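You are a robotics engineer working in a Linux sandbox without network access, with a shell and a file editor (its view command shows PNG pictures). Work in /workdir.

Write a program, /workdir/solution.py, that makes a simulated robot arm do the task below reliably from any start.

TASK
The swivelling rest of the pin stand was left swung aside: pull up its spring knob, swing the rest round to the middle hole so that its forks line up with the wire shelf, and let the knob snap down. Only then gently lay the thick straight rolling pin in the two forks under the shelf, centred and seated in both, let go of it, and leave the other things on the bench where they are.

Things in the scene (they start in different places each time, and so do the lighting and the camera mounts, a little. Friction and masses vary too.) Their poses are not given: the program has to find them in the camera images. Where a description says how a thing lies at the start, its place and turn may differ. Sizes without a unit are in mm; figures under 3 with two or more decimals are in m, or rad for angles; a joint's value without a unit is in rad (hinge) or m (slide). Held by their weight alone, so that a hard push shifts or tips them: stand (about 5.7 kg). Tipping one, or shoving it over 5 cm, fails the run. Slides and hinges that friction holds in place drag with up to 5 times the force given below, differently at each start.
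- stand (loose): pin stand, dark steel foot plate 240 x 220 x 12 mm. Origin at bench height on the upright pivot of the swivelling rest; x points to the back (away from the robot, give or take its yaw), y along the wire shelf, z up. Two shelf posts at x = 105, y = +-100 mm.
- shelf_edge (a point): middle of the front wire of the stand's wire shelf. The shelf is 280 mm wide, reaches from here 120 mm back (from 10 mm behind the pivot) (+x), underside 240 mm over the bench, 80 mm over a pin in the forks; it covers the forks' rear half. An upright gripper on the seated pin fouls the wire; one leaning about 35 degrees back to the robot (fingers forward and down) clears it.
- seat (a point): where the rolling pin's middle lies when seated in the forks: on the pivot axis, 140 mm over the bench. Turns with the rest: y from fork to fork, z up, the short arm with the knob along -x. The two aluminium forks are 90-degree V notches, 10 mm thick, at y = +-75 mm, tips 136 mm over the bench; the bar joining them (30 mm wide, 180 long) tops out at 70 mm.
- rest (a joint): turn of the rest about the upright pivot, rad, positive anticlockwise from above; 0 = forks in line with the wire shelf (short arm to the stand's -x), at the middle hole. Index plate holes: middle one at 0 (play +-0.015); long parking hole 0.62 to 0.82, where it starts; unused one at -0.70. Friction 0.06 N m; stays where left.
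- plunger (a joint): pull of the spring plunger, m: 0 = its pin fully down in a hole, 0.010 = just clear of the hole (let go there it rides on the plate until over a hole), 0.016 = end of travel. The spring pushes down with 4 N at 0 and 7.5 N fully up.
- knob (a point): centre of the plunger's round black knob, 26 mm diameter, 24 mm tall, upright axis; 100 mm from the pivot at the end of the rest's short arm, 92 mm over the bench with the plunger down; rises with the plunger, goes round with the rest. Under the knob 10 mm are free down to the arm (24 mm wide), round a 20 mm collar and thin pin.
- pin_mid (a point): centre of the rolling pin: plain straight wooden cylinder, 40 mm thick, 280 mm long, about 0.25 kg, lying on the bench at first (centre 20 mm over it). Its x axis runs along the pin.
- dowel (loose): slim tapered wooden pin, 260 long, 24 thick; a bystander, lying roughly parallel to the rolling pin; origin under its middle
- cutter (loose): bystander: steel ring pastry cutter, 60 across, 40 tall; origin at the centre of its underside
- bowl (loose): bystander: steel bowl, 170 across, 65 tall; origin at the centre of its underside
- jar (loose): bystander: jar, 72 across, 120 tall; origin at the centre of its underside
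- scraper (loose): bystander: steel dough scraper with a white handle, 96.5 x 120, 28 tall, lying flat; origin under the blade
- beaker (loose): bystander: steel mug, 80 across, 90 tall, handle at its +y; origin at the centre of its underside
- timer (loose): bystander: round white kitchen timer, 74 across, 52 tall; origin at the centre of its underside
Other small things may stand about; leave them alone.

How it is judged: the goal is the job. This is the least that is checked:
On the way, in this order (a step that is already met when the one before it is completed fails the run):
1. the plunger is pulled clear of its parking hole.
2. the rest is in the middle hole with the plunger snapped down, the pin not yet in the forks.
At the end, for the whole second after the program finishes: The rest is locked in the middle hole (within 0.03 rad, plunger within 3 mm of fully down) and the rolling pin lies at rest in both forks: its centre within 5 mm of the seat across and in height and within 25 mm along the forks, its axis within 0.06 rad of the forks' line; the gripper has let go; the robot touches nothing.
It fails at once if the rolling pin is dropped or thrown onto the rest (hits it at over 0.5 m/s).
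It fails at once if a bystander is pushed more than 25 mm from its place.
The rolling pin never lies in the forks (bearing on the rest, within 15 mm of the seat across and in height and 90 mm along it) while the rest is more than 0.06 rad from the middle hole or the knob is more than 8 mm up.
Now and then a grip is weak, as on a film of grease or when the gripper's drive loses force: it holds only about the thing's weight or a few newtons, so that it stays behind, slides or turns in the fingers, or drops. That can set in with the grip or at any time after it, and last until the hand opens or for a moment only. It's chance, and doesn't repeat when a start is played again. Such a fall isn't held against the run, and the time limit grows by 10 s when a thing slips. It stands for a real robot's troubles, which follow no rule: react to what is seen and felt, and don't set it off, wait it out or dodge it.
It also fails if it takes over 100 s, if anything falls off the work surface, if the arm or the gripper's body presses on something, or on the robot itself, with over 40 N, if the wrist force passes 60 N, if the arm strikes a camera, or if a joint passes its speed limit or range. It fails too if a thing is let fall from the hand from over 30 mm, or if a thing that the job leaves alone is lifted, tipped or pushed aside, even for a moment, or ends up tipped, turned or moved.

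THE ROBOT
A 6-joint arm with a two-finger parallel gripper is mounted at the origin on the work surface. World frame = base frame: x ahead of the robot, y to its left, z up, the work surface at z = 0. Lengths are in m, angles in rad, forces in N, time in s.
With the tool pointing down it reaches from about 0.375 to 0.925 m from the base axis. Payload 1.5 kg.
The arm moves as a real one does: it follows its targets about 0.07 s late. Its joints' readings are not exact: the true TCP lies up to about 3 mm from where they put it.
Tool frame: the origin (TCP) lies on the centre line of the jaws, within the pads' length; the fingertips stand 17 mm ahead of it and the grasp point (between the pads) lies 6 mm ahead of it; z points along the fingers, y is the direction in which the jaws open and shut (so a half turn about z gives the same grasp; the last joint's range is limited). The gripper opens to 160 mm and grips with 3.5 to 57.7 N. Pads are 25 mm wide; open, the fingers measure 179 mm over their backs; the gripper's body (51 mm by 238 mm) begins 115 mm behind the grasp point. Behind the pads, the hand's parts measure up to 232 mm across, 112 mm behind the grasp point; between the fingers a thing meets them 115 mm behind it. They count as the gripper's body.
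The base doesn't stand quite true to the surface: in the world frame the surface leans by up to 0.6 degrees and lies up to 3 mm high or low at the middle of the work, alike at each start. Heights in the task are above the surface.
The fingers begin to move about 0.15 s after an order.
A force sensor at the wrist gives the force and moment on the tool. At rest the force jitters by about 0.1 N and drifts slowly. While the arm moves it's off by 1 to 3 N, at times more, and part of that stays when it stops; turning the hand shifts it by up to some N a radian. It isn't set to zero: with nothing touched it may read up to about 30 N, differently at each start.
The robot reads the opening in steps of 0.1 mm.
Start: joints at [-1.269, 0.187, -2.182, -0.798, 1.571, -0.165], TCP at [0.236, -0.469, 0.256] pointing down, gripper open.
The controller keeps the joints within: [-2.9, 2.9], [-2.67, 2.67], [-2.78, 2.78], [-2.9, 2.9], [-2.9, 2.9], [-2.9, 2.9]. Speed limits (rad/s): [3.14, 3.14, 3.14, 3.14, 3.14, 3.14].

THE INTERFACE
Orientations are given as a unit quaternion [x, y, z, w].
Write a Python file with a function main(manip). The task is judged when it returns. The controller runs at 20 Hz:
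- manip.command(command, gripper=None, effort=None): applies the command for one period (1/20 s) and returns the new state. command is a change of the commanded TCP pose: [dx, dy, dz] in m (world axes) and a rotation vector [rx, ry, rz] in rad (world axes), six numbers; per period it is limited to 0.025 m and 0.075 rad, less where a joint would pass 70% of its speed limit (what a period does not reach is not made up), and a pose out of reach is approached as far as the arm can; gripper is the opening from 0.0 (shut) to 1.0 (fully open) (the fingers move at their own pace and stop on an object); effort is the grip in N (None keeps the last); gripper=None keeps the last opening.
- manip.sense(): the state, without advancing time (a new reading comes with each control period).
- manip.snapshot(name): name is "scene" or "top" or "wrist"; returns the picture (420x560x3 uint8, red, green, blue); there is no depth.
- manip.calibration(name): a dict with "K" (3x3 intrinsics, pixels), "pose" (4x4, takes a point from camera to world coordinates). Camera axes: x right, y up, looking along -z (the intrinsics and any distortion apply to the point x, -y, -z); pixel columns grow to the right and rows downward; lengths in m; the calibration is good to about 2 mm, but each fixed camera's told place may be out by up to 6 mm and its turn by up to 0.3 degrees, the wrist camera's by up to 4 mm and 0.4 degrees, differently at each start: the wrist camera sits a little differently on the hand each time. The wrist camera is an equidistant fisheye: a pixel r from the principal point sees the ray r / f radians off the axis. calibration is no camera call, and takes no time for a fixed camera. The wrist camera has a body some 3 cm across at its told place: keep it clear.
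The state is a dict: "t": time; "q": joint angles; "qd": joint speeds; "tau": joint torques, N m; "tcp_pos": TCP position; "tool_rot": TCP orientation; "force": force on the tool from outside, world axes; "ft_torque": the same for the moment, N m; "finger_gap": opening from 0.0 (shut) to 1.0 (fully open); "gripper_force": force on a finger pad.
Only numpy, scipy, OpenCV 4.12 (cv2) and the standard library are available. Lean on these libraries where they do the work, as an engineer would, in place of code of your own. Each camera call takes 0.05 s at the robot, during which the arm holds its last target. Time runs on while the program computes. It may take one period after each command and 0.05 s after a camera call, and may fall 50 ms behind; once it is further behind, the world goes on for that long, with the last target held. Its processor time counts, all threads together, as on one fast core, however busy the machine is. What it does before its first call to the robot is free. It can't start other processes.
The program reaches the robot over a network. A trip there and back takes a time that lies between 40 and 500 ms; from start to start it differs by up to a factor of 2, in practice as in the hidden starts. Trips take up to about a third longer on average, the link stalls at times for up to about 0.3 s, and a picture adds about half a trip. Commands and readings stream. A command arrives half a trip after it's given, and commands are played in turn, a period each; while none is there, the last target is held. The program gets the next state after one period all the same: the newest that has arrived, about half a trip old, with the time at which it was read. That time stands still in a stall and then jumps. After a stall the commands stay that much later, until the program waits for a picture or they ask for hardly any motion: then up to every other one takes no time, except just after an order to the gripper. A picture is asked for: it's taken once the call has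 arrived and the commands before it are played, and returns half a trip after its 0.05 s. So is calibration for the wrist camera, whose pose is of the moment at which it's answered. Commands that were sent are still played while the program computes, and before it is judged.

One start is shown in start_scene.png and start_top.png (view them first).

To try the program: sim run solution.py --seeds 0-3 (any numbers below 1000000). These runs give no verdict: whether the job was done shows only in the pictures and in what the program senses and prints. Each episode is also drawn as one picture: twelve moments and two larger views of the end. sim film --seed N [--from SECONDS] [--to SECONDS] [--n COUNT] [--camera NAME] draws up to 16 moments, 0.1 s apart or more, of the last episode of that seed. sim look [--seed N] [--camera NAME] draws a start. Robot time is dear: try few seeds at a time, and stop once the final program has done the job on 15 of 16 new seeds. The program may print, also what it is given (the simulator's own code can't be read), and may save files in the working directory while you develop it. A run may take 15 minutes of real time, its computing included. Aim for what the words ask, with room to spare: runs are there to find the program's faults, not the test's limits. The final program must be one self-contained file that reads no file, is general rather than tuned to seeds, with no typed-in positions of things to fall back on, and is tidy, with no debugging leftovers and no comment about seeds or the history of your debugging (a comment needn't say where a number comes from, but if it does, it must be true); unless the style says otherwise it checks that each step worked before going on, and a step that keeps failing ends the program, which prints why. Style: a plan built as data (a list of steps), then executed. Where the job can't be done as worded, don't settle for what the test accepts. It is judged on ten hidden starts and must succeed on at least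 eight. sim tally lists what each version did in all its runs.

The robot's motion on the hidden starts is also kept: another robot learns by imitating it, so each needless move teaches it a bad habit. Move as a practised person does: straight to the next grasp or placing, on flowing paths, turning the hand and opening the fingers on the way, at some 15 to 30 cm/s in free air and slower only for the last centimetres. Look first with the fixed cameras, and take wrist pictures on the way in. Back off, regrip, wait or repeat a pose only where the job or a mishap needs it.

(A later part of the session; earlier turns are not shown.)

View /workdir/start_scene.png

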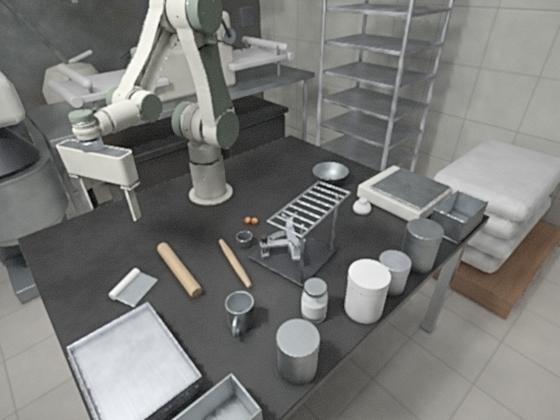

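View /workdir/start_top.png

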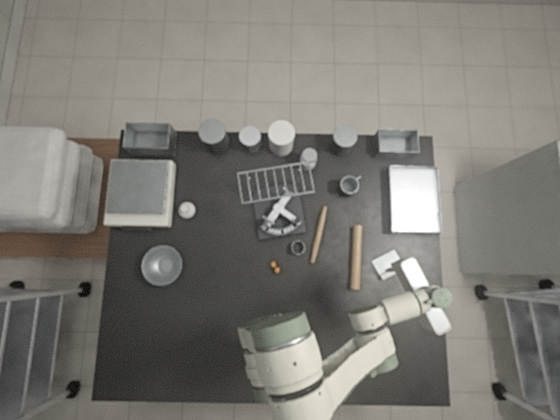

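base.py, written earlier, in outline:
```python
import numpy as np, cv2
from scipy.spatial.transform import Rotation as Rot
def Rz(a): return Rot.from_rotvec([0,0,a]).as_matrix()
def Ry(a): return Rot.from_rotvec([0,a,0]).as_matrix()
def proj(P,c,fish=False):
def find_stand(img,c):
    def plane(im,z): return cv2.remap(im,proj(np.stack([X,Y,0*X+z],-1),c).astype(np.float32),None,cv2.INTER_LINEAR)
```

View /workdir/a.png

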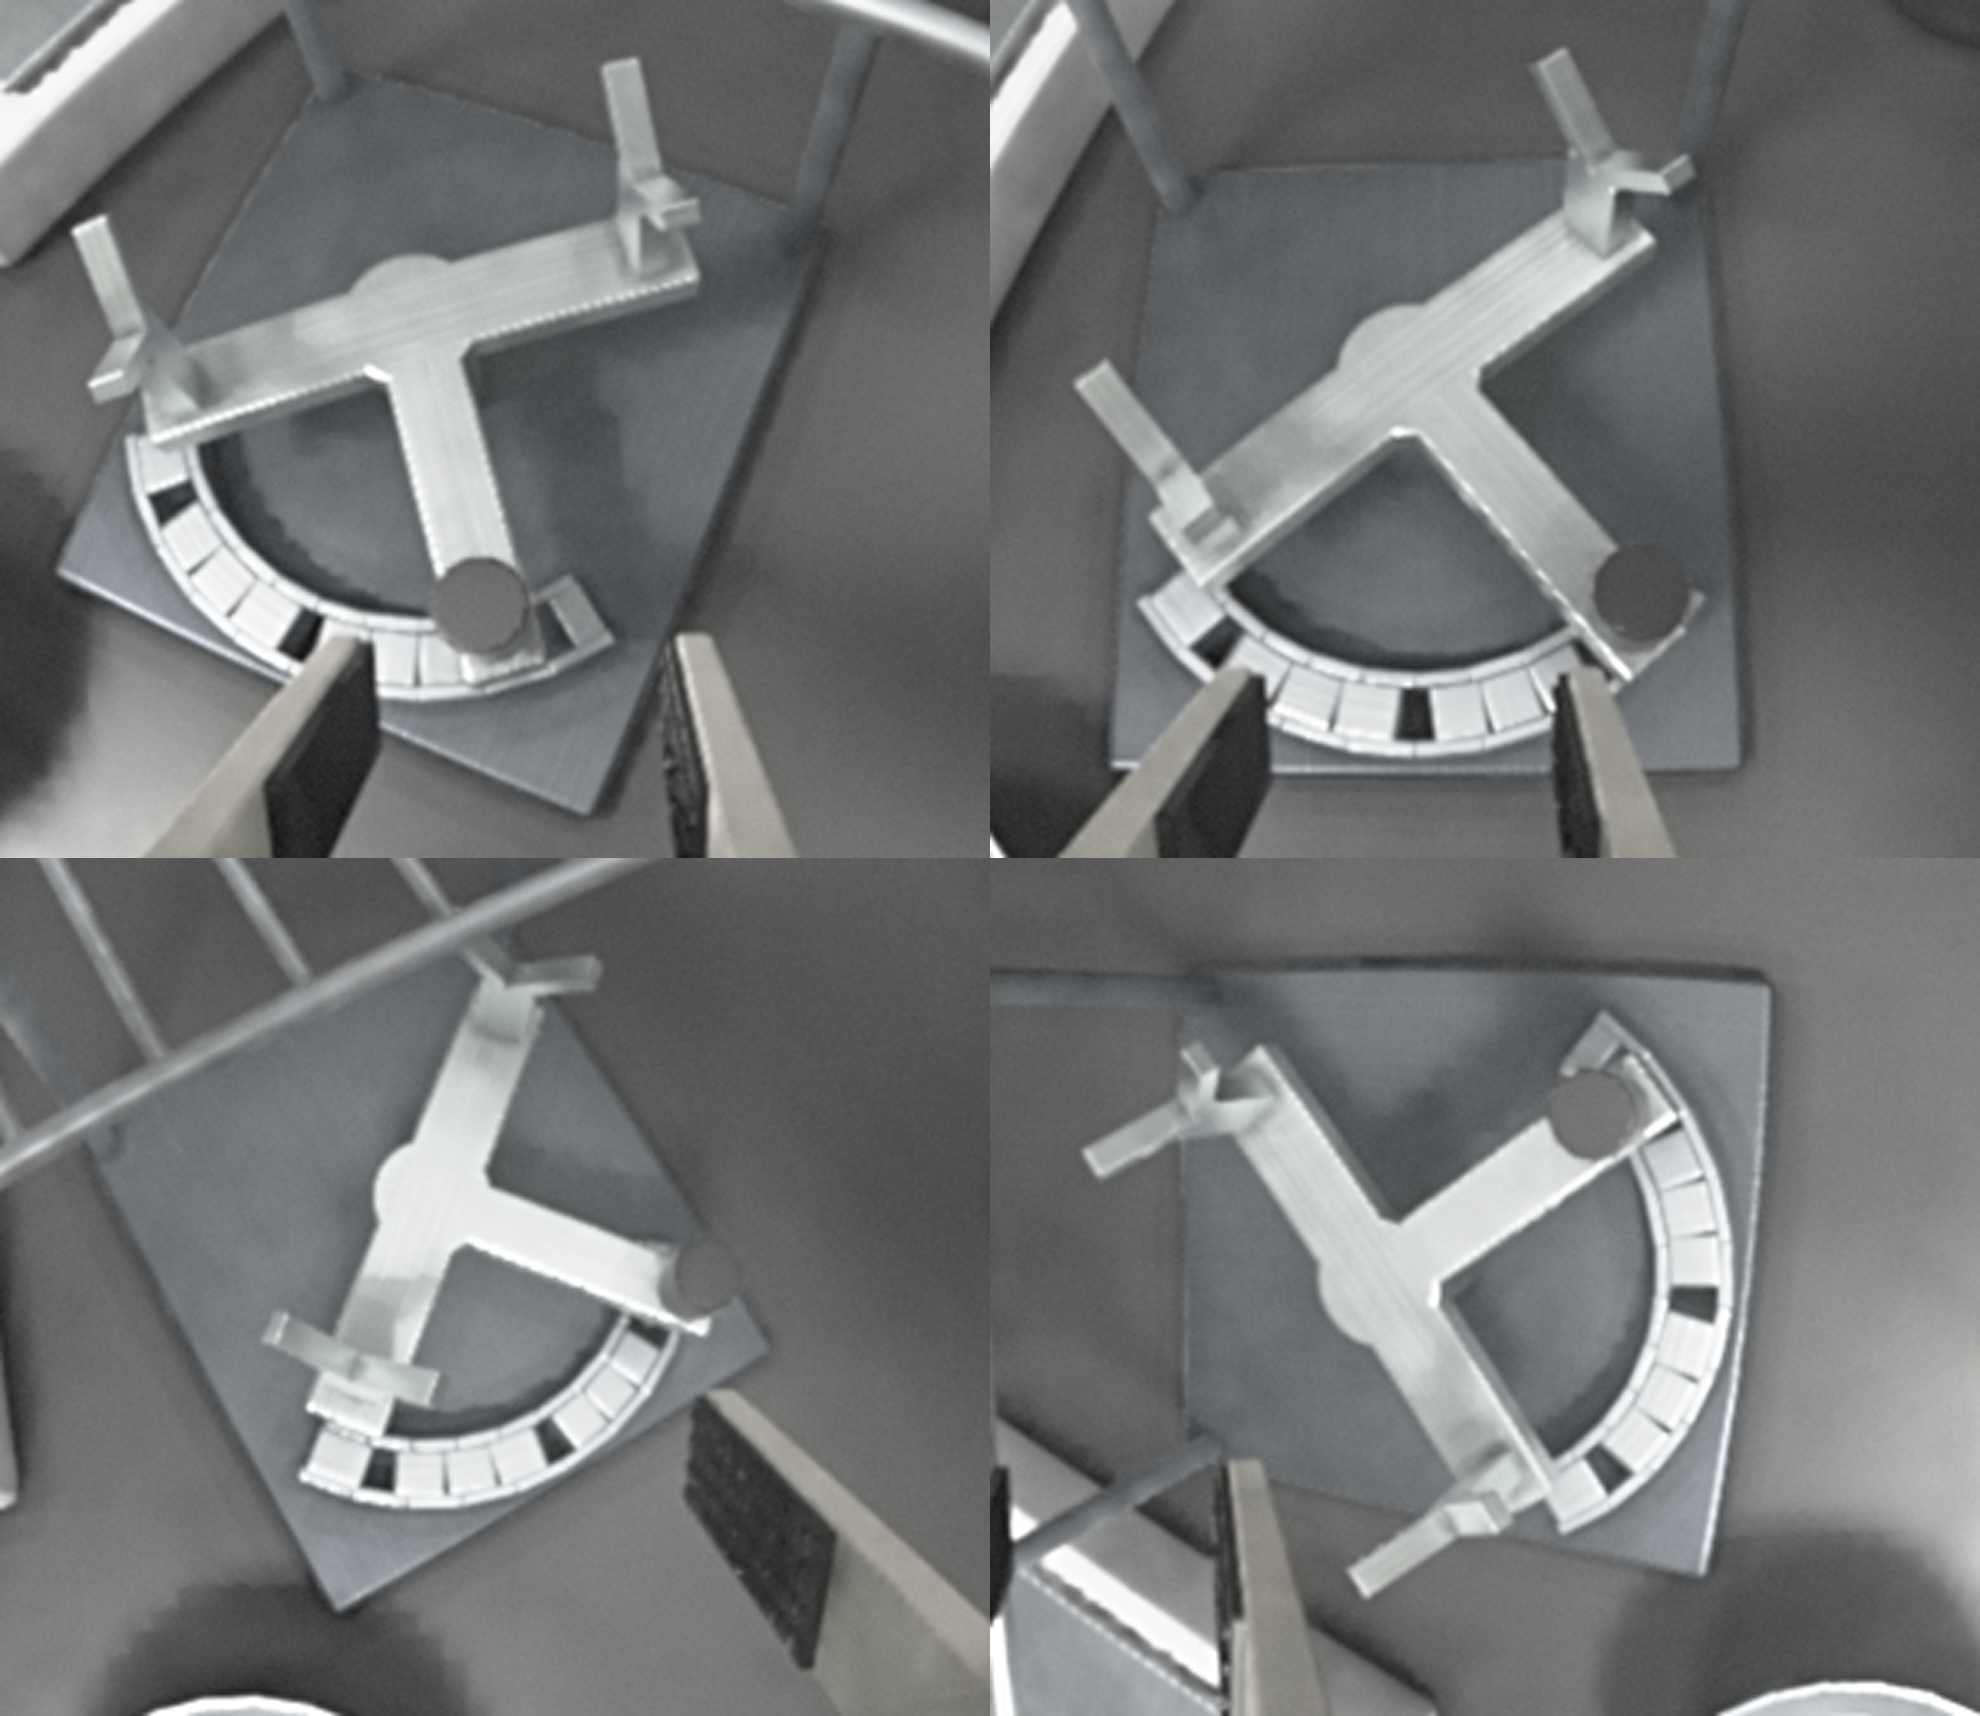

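```bash
cd /workdir; cat > t4.py <<'E'
from base import *;import pickle
from scipy.optimize import least_squares
e=pickle.load(open('d/e0.pkl','rb'));S=e['shots']
tile=[(1,100,40),(2,130,30),(4,170,70),(5,220,50)]
pts=dict(footL=[(57,570),(1112,765),(338,1610),(1703,1573)],footR=[(588,812),(1738,766),(770,1350),(1770,985)],
hil=[(303,610),(1402,688),(540,1432),(1673,1310)],hir=[(322,618),(1429,688),(558,1420),(1673,1288)],hol=[(279,648),(1396,739),(552,1461),(1714,1321)],hor=[(1436,739),(574,1447),(1717,1291)],
plo=[(126,437),(1138,602),(301,1477),(1564,1533)],pro=[(613,640),(1704,598),(1605,1012)],pri=[(570,576),(1563,1070)],
r_f1=[(603,63),(1535,66),(1085,1155)][:2]+[(1100,1178)],r_f2=[(637,58),(1563,48),(1085,1155)],r_knob=[(481,604),(1640,591),(705,1278),(1590,1114)],r_bar=[(697,277),(1655,238),(1263,1045)],r_arm=[(468,680),(1630,678),(708,1328),(1680,1115)],
r_g1=[(73,229),(1075,383),(1368,1597)],r_g2=[(104,215),(1107,361),(1348,1577)],r_barb=[(696,293),(1652,252),(1275,1052)])
obs=[]
for i,(k,v) in enumerate(pts.items()):
    for X,Y in v:
        t=int(X>=990)+2*int(Y>=858);s,u0,v0=tile[t];obs.append((i,s,(X%990+.5)/3.3-.5+u0,(Y%858+.5)/3.3-.5+v0))
def res(x):
    D=np.eye(4);D[:3,:3]=Rot.from_rotvec(x[3:6]).as_matrix();D[:3,3]=x[:3];P=x[6:].reshape(-1,3)
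    return np.r_[np.concatenate([proj(P[i],dict(K=S[s][1]['K'],pose=S[s][1]['pose']@D),True)-(u,v) for i,s,u,v in obs]),x[:3]/.004,x[3:6]/.005]
r=least_squares(res,np.r_[np.zeros(6),np.tile([.5,.27,.05],len(pts))],loss='soft_l1');print(r.x[:6],np.abs(r.fun).mean())
P=dict(zip(pts,r.x[6:].reshape(-1,3)));d=P['footL']-P['footR'];yaw=np.arctan2(d[1],d[0])-np.pi/2;print(yaw,np.linalg.norm(d))
o=(P['r_f1']+P['r_f2']+P['r_g1']+P['r_g2'])/4;dd=P['r_knob']-o;o=P['r_knob']-.1*dd/np.linalg.norm(dd[:2]);o[2]=0;th=np.arctan2(-dd[1],-dd[0]);print(o,th-yaw,e['stand'])
for k,p in P.items():
    q=(p-o)@Rz(th if k[:2]=='r_' else yaw);print(k,(q*1e3).round(1),round(np.hypot(*q[:2])*1e3,1),round(np.arctan2(-q[1],-q[0]),3))
p=pickle.load(open('d/p1.pkl','rb'))
cr=[e['wrist'][210:370,0:200],e['wrist'][210:370,340:540],S[2][0][210:370,100:300],S[2][0][210:370,250:450],S[3][0][210:370,160:360],S[5][0][210:370,150:350]]
ims=[cv2.resize(c,None,fx=4.5,fy=4.5,interpolation=cv2.INTER_CUBIC) for c in cr]
cv2.imwrite('a.png',np.vstack([np.hstack(ims[i*2:i*2+2]) for i in range(3)])[...,::-1])
E
python3 t4.py
```

View /workdir/a.png

```text
[ 0.00146238  0.00435219 -0.00138435 -0.00900276 -0.00632583  0.00073142] 0.4800333931261003
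0.33742230239575144 0.21690221363453113
[0.56439048 0.2842232  0.        ] 0.6935004636648539 (np.float64(0.5586644491509632), np.float64(0.2866483849900107), np.float64(0.32500000000000084))
footL [-118.6  107.9    2. ] 160.3 -0.739
footR [-118.6 -108.9    5.5] 161.0 0.743
hil [-94.4   2.5  26.2] 94.4 -0.027
hir [-94.3  -5.8  29.4] 94.5 0.062
hol [-109.2    4.7   24.6] 109.3 -0.043
hor [-108.8   -6.9   22.1] 109.0 0.063
plo [-64.2  93.7  22.3] 113.6 -0.97
pro [-65.3 -94.9  28. ] 115.1 0.968
pri [-51.1 -74.3  27.9] 90.2 0.969
r_f1 [ 22.5 -69.6 132.2] 73.1 1.883
r_f2 [ 21.1 -78.3 133.7] 81.1 1.833
r_knob [-100.    -0.    95.2] 100.0 0.0
r_bar [-18.6 -86.9  70.7] 88.9 1.36
r_arm [-114.9   11.8   66.1] 115.5 -0.102
r_g1 [ 22.8  78.8 133.8] 82.1 -1.853
r_g2 [ 21.9  69.1 135.5] 72.5 -1.878
r_barb [-19.  -86.5  62.3] 88.5 1.355
```

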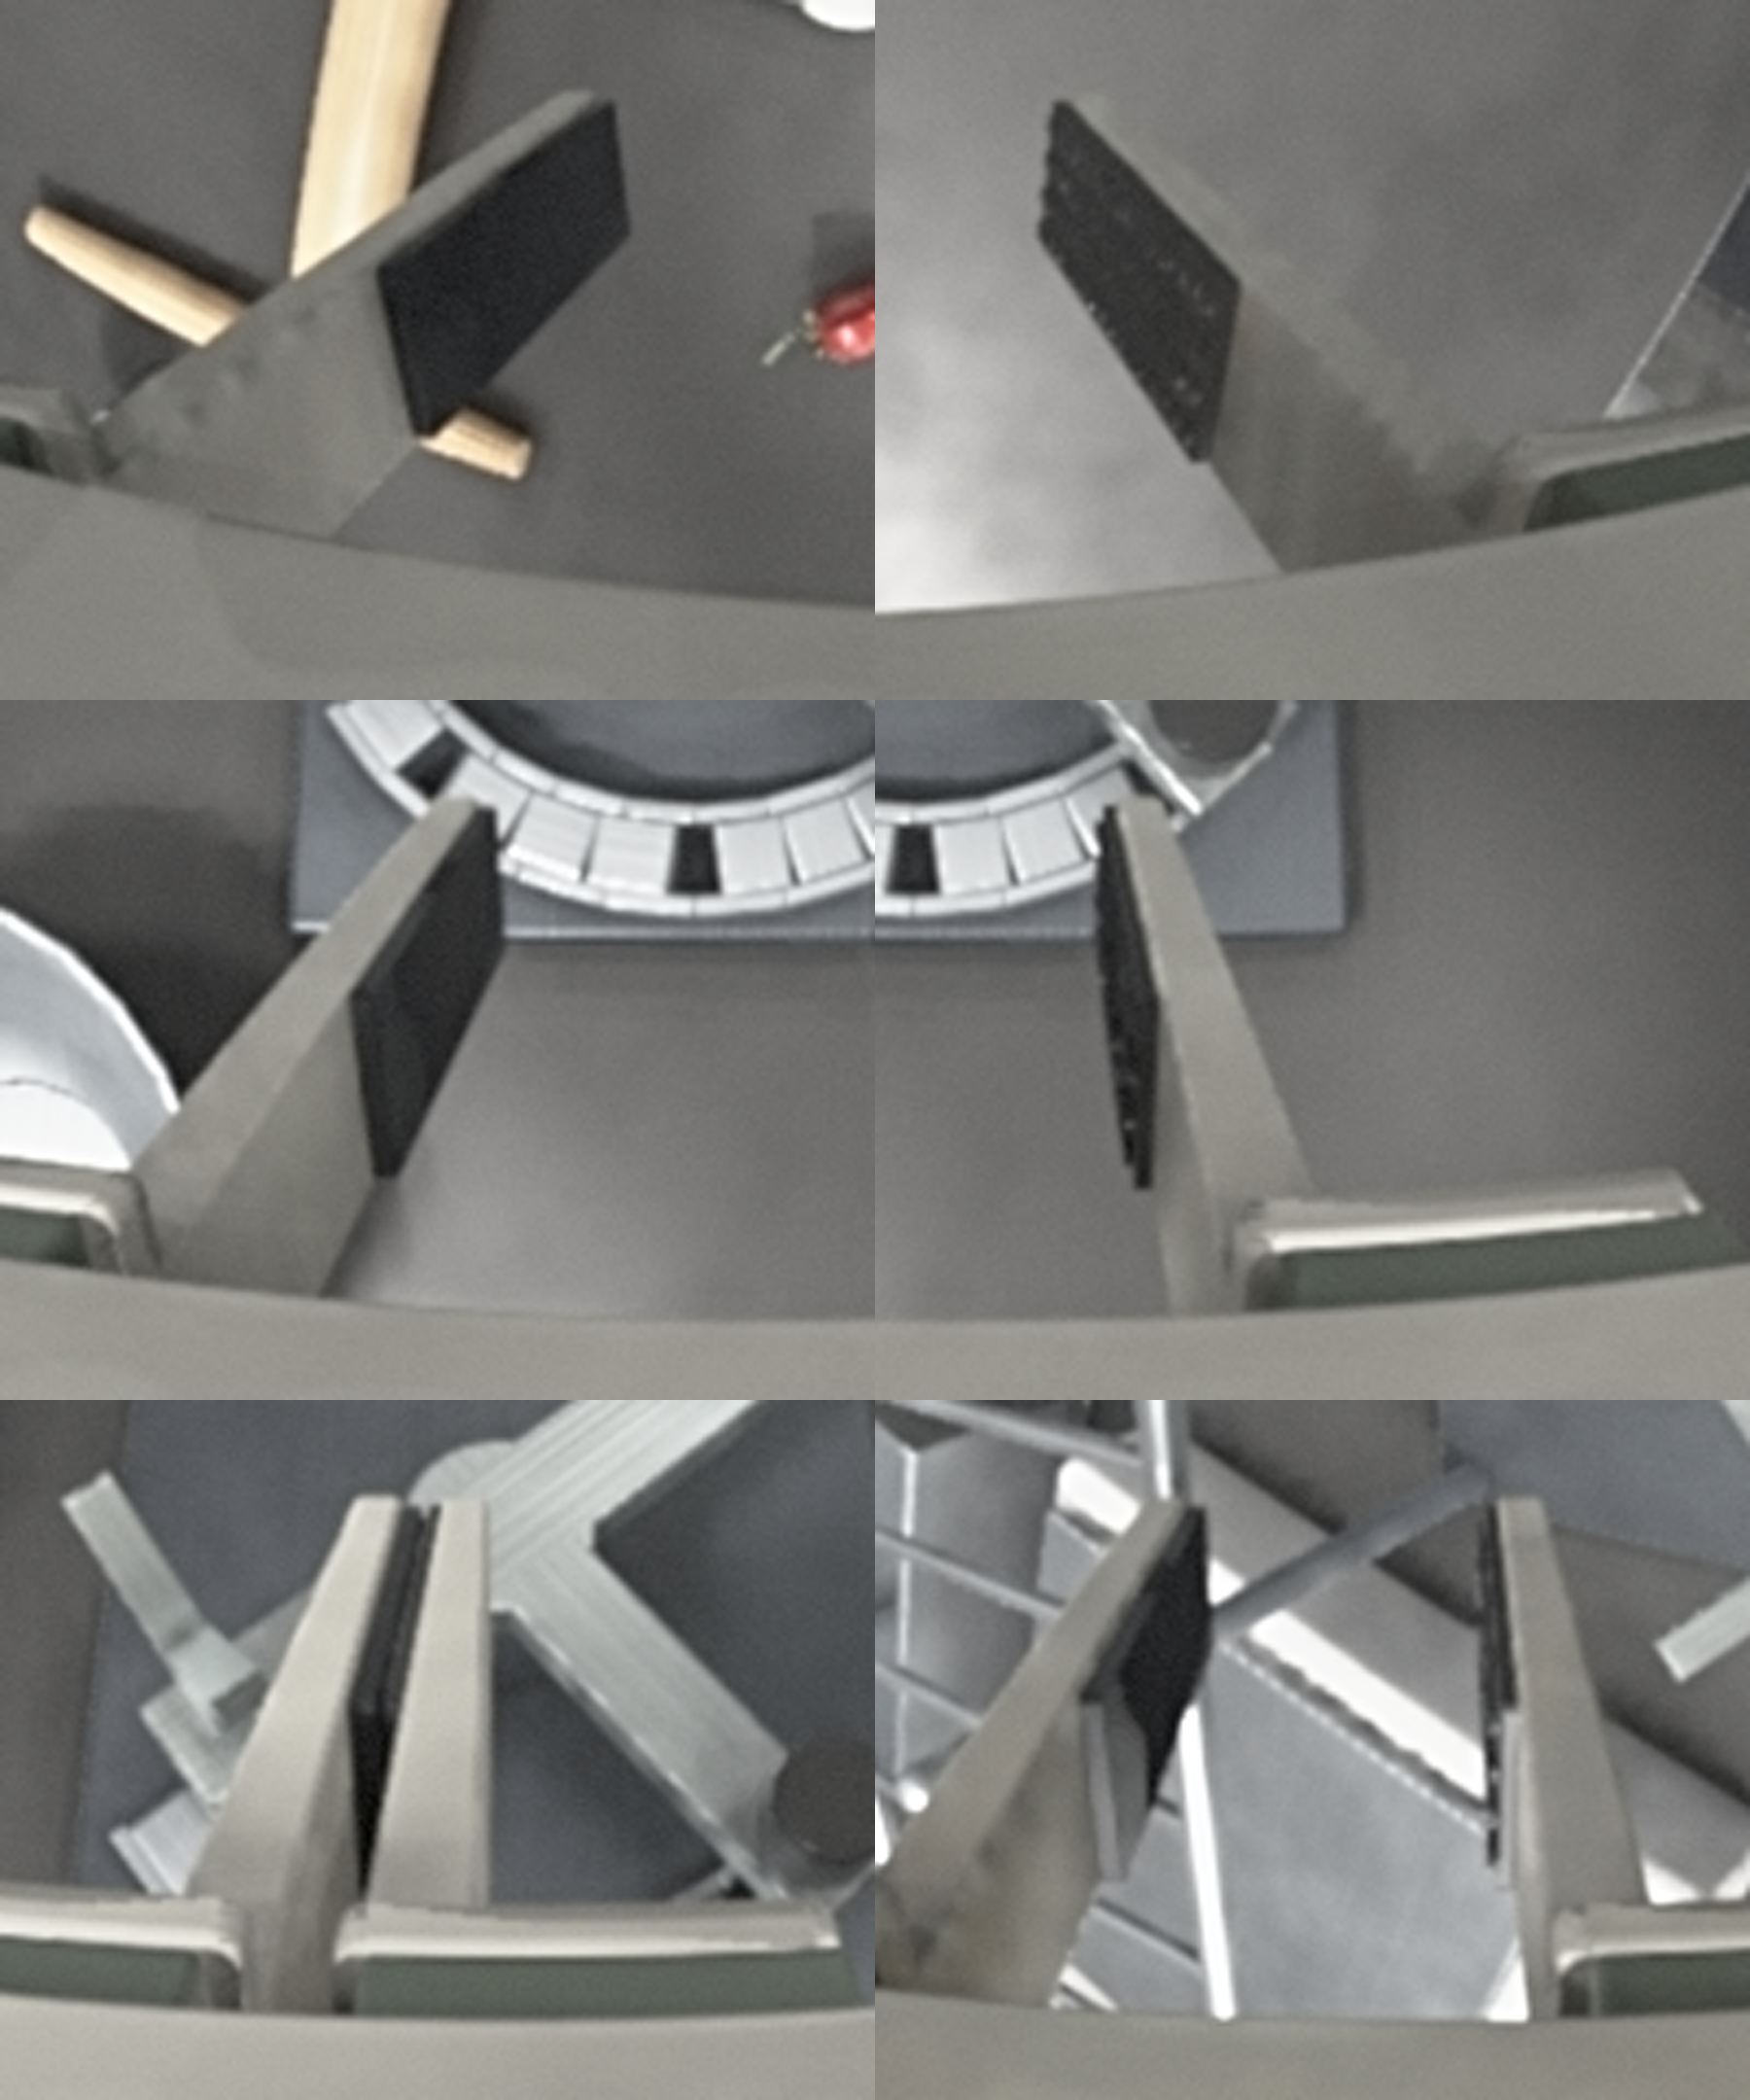

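```bash
cd /workdir; cat > calib.py <<'E'
from base import *;import pickle,sys
from scipy.optimize import least_squares
D0=dict(barx=15,bary=90,barz=70,army=12,armz=70,hub=25,hubz=70,fi=70,fo=80,tipx=24.3,tipz=136,ri=89,ro=114,pz=32,pend=.97,hi=94,ho=108,hw=.05,knobr=13,knobz=104,footx=120,footy=110,footz=12,
        padx=12.5,pad0=-38,pad1=16,padt=2.5,padi=0)
def seg(a,b,n,face,out,fr,pol=1,tag=''):
    a,b=np.array(a,float),np.array(b,float);u=(np.arange(n)+.5)/n
    return [(a+(b-a)*k,b-a,face,out,fr,pol,tag) for k in u]
def arc(c,r,a0,a1,n,sg,fr,pol=1,tag=''):
    return [(np.array(c)+r*np.array([np.cos(a),np.sin(a),0]),[-np.sin(a),np.cos(a),0],(0,0,1),sg*np.array([np.cos(a),np.sin(a),0]),fr,pol,tag) for a in np.linspace(a0,a1,n)]
pol=lambda r,a,z:(-r*np.cos(a),-r*np.sin(a),z)
def model(d):
    g=type('o',(),d);U=(0,0,1);E=[]
    for s in(1,-1):
        for t in (1,-1):
            E+=seg((t*g.barx,s*26,g.barz),(t*g.barx,s*88,g.barz),12,U,(t,0,0),1,1,'bar')
            E+=seg((t*g.tipx,s*71,g.tipz),(t*g.tipx,s*79,g.tipz),3,(-t*.707,0,.707),(t*.707,0,.707),1,1,'tip')
            for y,o in((g.fi,-s),(g.fo,s)): E+=seg((t*10,s*y,121.7),(t*23,s*y,134.7),5,(-t*.707,0,.707),(0,o,0),1,1,'fork')
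            E+=seg((t*g.footx,s*5,g.footz),(t*g.footx,s*100,g.footz),6,U,(t,0,0),0,0,'foot')
            E+=seg((t*5,s*g.footy,g.footz),(t*110,s*g.footy,g.footz),6,U,(0,s,0),0,0,'foot')
        E+=seg((-13,s*g.bary,g.barz),(13,s*g.bary,g.barz),5,U,(0,s,0),1,1,'barend')
        E+=seg((-25,s*g.army,g.armz),(-88,s*g.army,g.armz),14,U,(0,s,0),1,1,'arm')
        E+=seg(pol(91,s*g.pend,g.pz),pol(112,s*g.pend,g.pz),4,U,(np.sin(g.pend),-s*np.cos(g.pend),0),0,1,'pend')
        for h in (0,-.7): E+=seg(pol(96,h+s*g.hw,g.pz),pol(106,h+s*g.hw,g.pz),5,U,(-s*np.sin(h),s*np.cos(h),0),0,2,'hole')
    for h in (0,-.7):
        E+=arc((0,0,g.pz),g.hi,np.pi+h-.02,np.pi+h+.02,2,1,0,2,'holer')+arc((0,0,g.pz),g.ho,np.pi+h-.02,np.pi+h+.02,2,-1,0,2,'holer')
    E+=arc((0,0,g.hubz),g.hub,-.7,.7,7,1,1,1,'hub')
    E+=arc((0,0,g.pz),g.ri,np.pi-.93,np.pi+.93,30,-1,0,2,'ri')+arc((0,0,g.pz),g.ro,np.pi-.93,np.pi+.93,36,1,0,1,'ro')
    E+=arc((-100,0,g.knobz),g.knobr,0,2*np.pi*23/24,24,1,1,-1,'knob')
    for s,fr in((1,2),(-1,3)):
        I=(0,-s,0)
        E+=seg((g.padx,s*g.padt,g.pad0+3),(g.padx,s*g.padt,g.pad1-3),12,(1,0,0),(0,s,0),fr,-2,'padfront')
        E+=seg((-10,s*g.padt,g.pad0),(10,s*g.padt,g.pad0),8,(0,0,-1),(0,s,0),fr,-2,'padrear')
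        E+=seg((-g.padx,s*g.padi,g.pad0+3),(-g.padx,s*g.padi,g.pad1-3),10,I,(-1,0,0),fr,-2,'padback')
        E+=seg((-10,s*g.padi,g.pad1),(10,s*g.padi,g.pad1),6,I,(0,0,1),fr,-2,'padtip')
    c=list(zip(*E));T=np.array(c[1],float)
    return dict(P=np.array(c[0])*1e-3,T=T/np.linalg.norm(T,axis=1)[:,None],F=np.array(c[2],float),O=np.array(c[3],float),fr=np.array(c[4]),pol=np.array(c[5]),tag=np.array(c[6]))
def pose(v):
    T=np.eye(4);T[:3,:3]=Rot.from_rotvec(v[3:]).as_matrix();T[:3,3]=v[:3];return T
def tool(s):
    T=np.eye(4);T[:3,:3]=Rot.from_quat(s['tool_rot']).as_matrix();T[:3,3]=s['tcp_pos'];return T
def frames(x,s,jit=np.zeros(6)):
    S=pose(x[:6]);T=tool(s)@pose(jit);g=s['finger_gap']*.08
    return np.array([S,S@pose([0,0,0,0,0,x[6]]),T@pose([0,g,0,0,0,0]),T@pose([0,-g,0,0,0,0]),T]),T
BOX=[(1,(-16,-91,60),(16,91,69)),(1,(-117,-13,56),(0,13,69)),(1,(-112,-12,70),(-88,12,102)),(1,(-14,69,70),(14,81,112)),(1,(-14,-81,70),(14,-69,112)),
     (2,(-15,-2,-110),(15,14,20)),(3,(-15,-14,-110),(15,2,20)),(2,(-20,0,-112),(22,45,-85)),(3,(-20,-45,-112),(22,0,-85)),(4,(-30,-130,-200),(29,130,-106)),(0,(4,-145,238),(16,145,250))]
def visible(M,Fr,c):
    A=Fr[M['fr']];R=A[:,:3,:3];w=lambda v:np.einsum('nij,nj->ni',R,v);P=w(M['P'])+A[:,:3,3];v=c-P;v/=np.linalg.norm(v,axis=1)[:,None]
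    ok=((w(M['F'])*v).sum(1)>.08)&(((w(M['O'])*v).sum(1)<.02)|(abs(M['pol'])==2))
    for f,lo,hi in BOX:
        p=(P-Fr[f][:3,3])@Fr[f][:3,:3];d=(c-Fr[f][:3,3])@Fr[f][:3,:3]-p
        a,b=(np.array(lo)*1e-3-p)/d,(np.array(hi)*1e-3-p)/d;t0=np.minimum(a,b).max(1);t1=np.maximum(a,b).min(1)
        ok&=~((t1>t0)&(t0>.02)&(t0<1)&(M['fr']<2))
    return ok,P,w(M['T']),w(M['O'])
def measure(g,uv,n,pol,rng):
    o=np.arange(-rng-1,rng+1.01,.5);t=n[:,::-1]*[1,-1]
    pr=sum(cv2.remap(g,(uv[:,None]+o[None,:,None]*n[:,None]+k*t[:,None]).astype(np.float32),None,cv2.INTER_CUBIC) for k in(-1,0,1))/3
    d=(pr[:,:-2]-pr[:,2:]);d=np.where(pol[:,None]==0,abs(d),d*np.sign(pol)[:,None]);o=o[1:-1]
    k=np.argmax(d[:,1:-1]*np.exp(-.5*(o[1:-1]/rng)**2),1)+1;i=np.arange(len(k));a,b,c=d[i,k-1],d[i,k],d[i,k+1]
    ok=(b>=a)&(b>=c)&(b>4)
    return uv+n*(o[k]+.25*(a-c)/np.minimum(a-2*b+c,-1e-6))[:,None],ok,b
def assoc(M,x,im,c,s,rng,mount,jit=np.zeros(6)):
    Fr,T=frames(x,s,jit);cam=dict(K=c['K'],pose=T@pose(x[7:13])@mount)
    ok,P,Tn,O=visible(M,Fr,cam['pose'][:3,3]);uv=proj(P,cam,1);t=proj(P+Tn*1e-4,cam,1)-uv;n=t[:,::-1]*[1,-1];n/=np.linalg.norm(n,axis=1)[:,None]
    n*=np.sign(((proj(P+O*1e-4,cam,1)-uv)*n).sum(1))[:,None]
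    ok&=(uv>6).all(1)&(uv<(554,414)).all(1)
    g=cv2.GaussianBlur(cv2.cvtColor(im,cv2.COLOR_RGB2GRAY).astype(np.float32),(0,0),.6)
    m,good,b=measure(g,uv,n,M['pol'],rng);return np.nonzero(ok&good)[0],m,n,b,uv,ok
def resid(M,x,c,s,A,mount,jit=np.zeros(6)):
    i,m,n,b=A[:4];Fr,T=frames(x,s,jit);F=Fr[M['fr'][i]];P=np.einsum('nij,nj->ni',F[:,:3,:3],M['P'][i])+F[:,:3,3]
    return ((proj(P,dict(K=c['K'],pose=T@pose(x[7:13])@mount),1)-m[i])*n[i]).sum(1)
def draw(im,A,z=3):
    o=cv2.resize(im,None,fx=z,fy=z,interpolation=cv2.INTER_CUBIC)
    for p in A[4][A[5]]: cv2.circle(o,tuple(np.int32(((p+.5)*z-.5)*16)),24,(255,0,0),-1,16,4)
    for p in A[1][A[0]]: cv2.circle(o,tuple(np.int32(((p+.5)*z-.5)*16)),16,(0,255,0),-1,16,4)
    return o
if __name__=='__main__':
    e=pickle.load(open('d/e0.pkl','rb'));S=e['shots'][:6]+[(e['wrist'],e['wrist_c'],e['s'])];mount=np.linalg.inv(tool(S[0][2]))@S[0][1]['pose']
    x=np.r_[.5655,.2845,-.003,0,0,.333,.70,np.zeros(6)]
    x[7:10]=mount[:3,:3]@[ 0.00146238,0.00435219,-0.00138435];x[10:13]=mount[:3,:3]@[-0.009,-0.0063,0.0007];x[7:10]-=np.cross(x[10:13],mount[:3,3])
    keys=[k for k in D0 if k not in('barz','footx','footy','footz','tipz','padx')];d=np.array([D0[k] for k in keys],float);d0=d.copy()
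    for rng in(7,5,4,3,2):
        M=model({**D0,**dict(zip(keys,d))});AA=[assoc(M,x,*s,rng,mount) for s in S]
        def f(v):
            M=model({**D0,**dict(zip(keys,v[13:]))});return np.concatenate([resid(M,v[:13],s[1],s[2],A,mount) for s,A in zip(S,AA)]+[(v[13:]-d0)/5,v[7:10]/.004,v[10:13]/.005])
        r=least_squares(f,np.r_[x,d],loss='cauchy',f_scale=rng/5,x_scale='jac',max_nfev=15);x,d=r.x[:13],r.x[13:];print(rng,np.median(abs(r.fun)),x.round(4));print(dict(zip(keys,d.round(3).tolist())))
    M=model({**D0,**dict(zip(keys,d))});AA=[assoc(M,x,*s,2,mount) for s in S]
    ims=[draw(S[k][0],AA[k],2)[:760,100:1020] for k in(1,2,3,4,5,6)]
    cv2.imwrite('a.png',np.vstack([np.hstack(ims[i*2:i*2+2]) for i in range(3)])[...,::-1])
E
python3 calib.py
```

View /workdir/a.png

```text
7 0.458912082501564 [ 0.5646  0.2834 -0.0085 -0.01    0.0058  0.3372  0.6788  0.0016  0.0033
  0.0009 -0.0062 -0.0045  0.0008]
{'barx': 14.317, 'bary': 90.825, 'army': 11.7, 'armz': 73.5, 'hub': 22.823, 'hubz': 68.357, 'fi': 69.301, 'fo': 81.58, 'tipx': 24.3, 'ri': 88.11, 'ro': 114.664, 'pz': 29.405, 'pend': 0.978, 'hi': 92.563, 'ho': 110.44, 'hw': 0.054, 'knobr': 11.634, 'knobz': 101.536, 'pad0': -41.56, 'pad1': 19.659, 'padt': 2.489, 'padi': 1.38}
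5 0.3975462601327261 [ 5.649e-01  2.836e-01 -9.200e-03 -1.150e-02  3.600e-03  3.404e-01
  6.754e-01  1.500e-03  3.300e-03  1.700e-03 -6.300e-03 -2.800e-03
 -1.000e-04]
{'barx': 14.371, 'bary': 90.727, 'army': 11.718, 'armz': 74.498, 'hub': 22.028, 'hubz': 69.959, 'fi': 69.198, 'fo': 81.469, 'tipx': 24.3, 'ri': 88.274, 'ro': 114.912, 'pz': 30.196, 'pend': 0.975, 'hi': 92.938, 'ho': 110.424, 'hw': 0.055, 'knobr': 11.669, 'knobz': 101.833, 'pad0': -45.416, 'pad1': 20.127, 'padt': 2.35, 'padi': 1.265}
4 0.3190444832607564 [ 0.565   0.284  -0.009  -0.0098  0.0042  0.3385  0.6765  0.0016  0.0034
  0.0015 -0.0046 -0.0028  0.0017]
{'barx': 14.282, 'bary': 90.879, 'army': 11.676, 'armz': 75.256, 'hub': 22.13, 'hubz': 69.644, 'fi': 69.493, 'fo': 81.443, 'tipx': 24.3, 'ri': 88.354, 'ro': 115.241, 'pz': 29.685, 'pend': 0.976, 'hi': 93.053, 'ho': 110.617, 'hw': 0.055, 'knobr': 11.498, 'knobz': 102.102, 'pad0': -50.059, 'pad1': 19.665, 'padt': 2.41, 'padi': 1.139}
3 0.24604734644805668 [ 0.5649  0.2841 -0.0086 -0.0096  0.0057  0.3373  0.6782  0.0017  0.0035
  0.0014 -0.0038 -0.0029  0.003 ]
{'barx': 14.186, 'bary': 90.872, 'army': 11.703, 'armz': 74.918, 'hub': 22.133, 'hubz': 69.271, 'fi': 69.828, 'fo': 81.401, 'tipx': 24.3, 'ri': 88.39, 'ro': 115.356, 'pz': 29.191, 'pend': 0.977, 'hi': 93.103, 'ho': 110.655, 'hw': 0.054, 'knobr': 11.458, 'knobz': 101.2, 'pad0': -49.966, 'pad1': 19.401, 'padt': 2.51, 'padi': 1.153}
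2 0.18072936485352642 [ 0.5648  0.2841 -0.0082 -0.0102  0.0064  0.3362  0.6797  0.0017  0.0035
  0.0012 -0.0036 -0.0029  0.0032]
{'barx': 14.139, 'bary': 90.841, 'army': 11.659, 'armz': 74.709, 'hub': 21.791, 'hubz': 69.638, 'fi': 69.932, 'fo': 81.322, 'tipx': 24.3, 'ri': 88.377, 'ro': 115.43, 'pz': 28.809, 'pend': 0.977, 'hi': 93.11, 'ho': 110.684, 'hw': 0.054, 'knobr': 11.456, 'knobz': 100.948, 'pad0': -50.193, 'pad1': 18.715, 'padt': 2.531, 'padi': 1.133}
```

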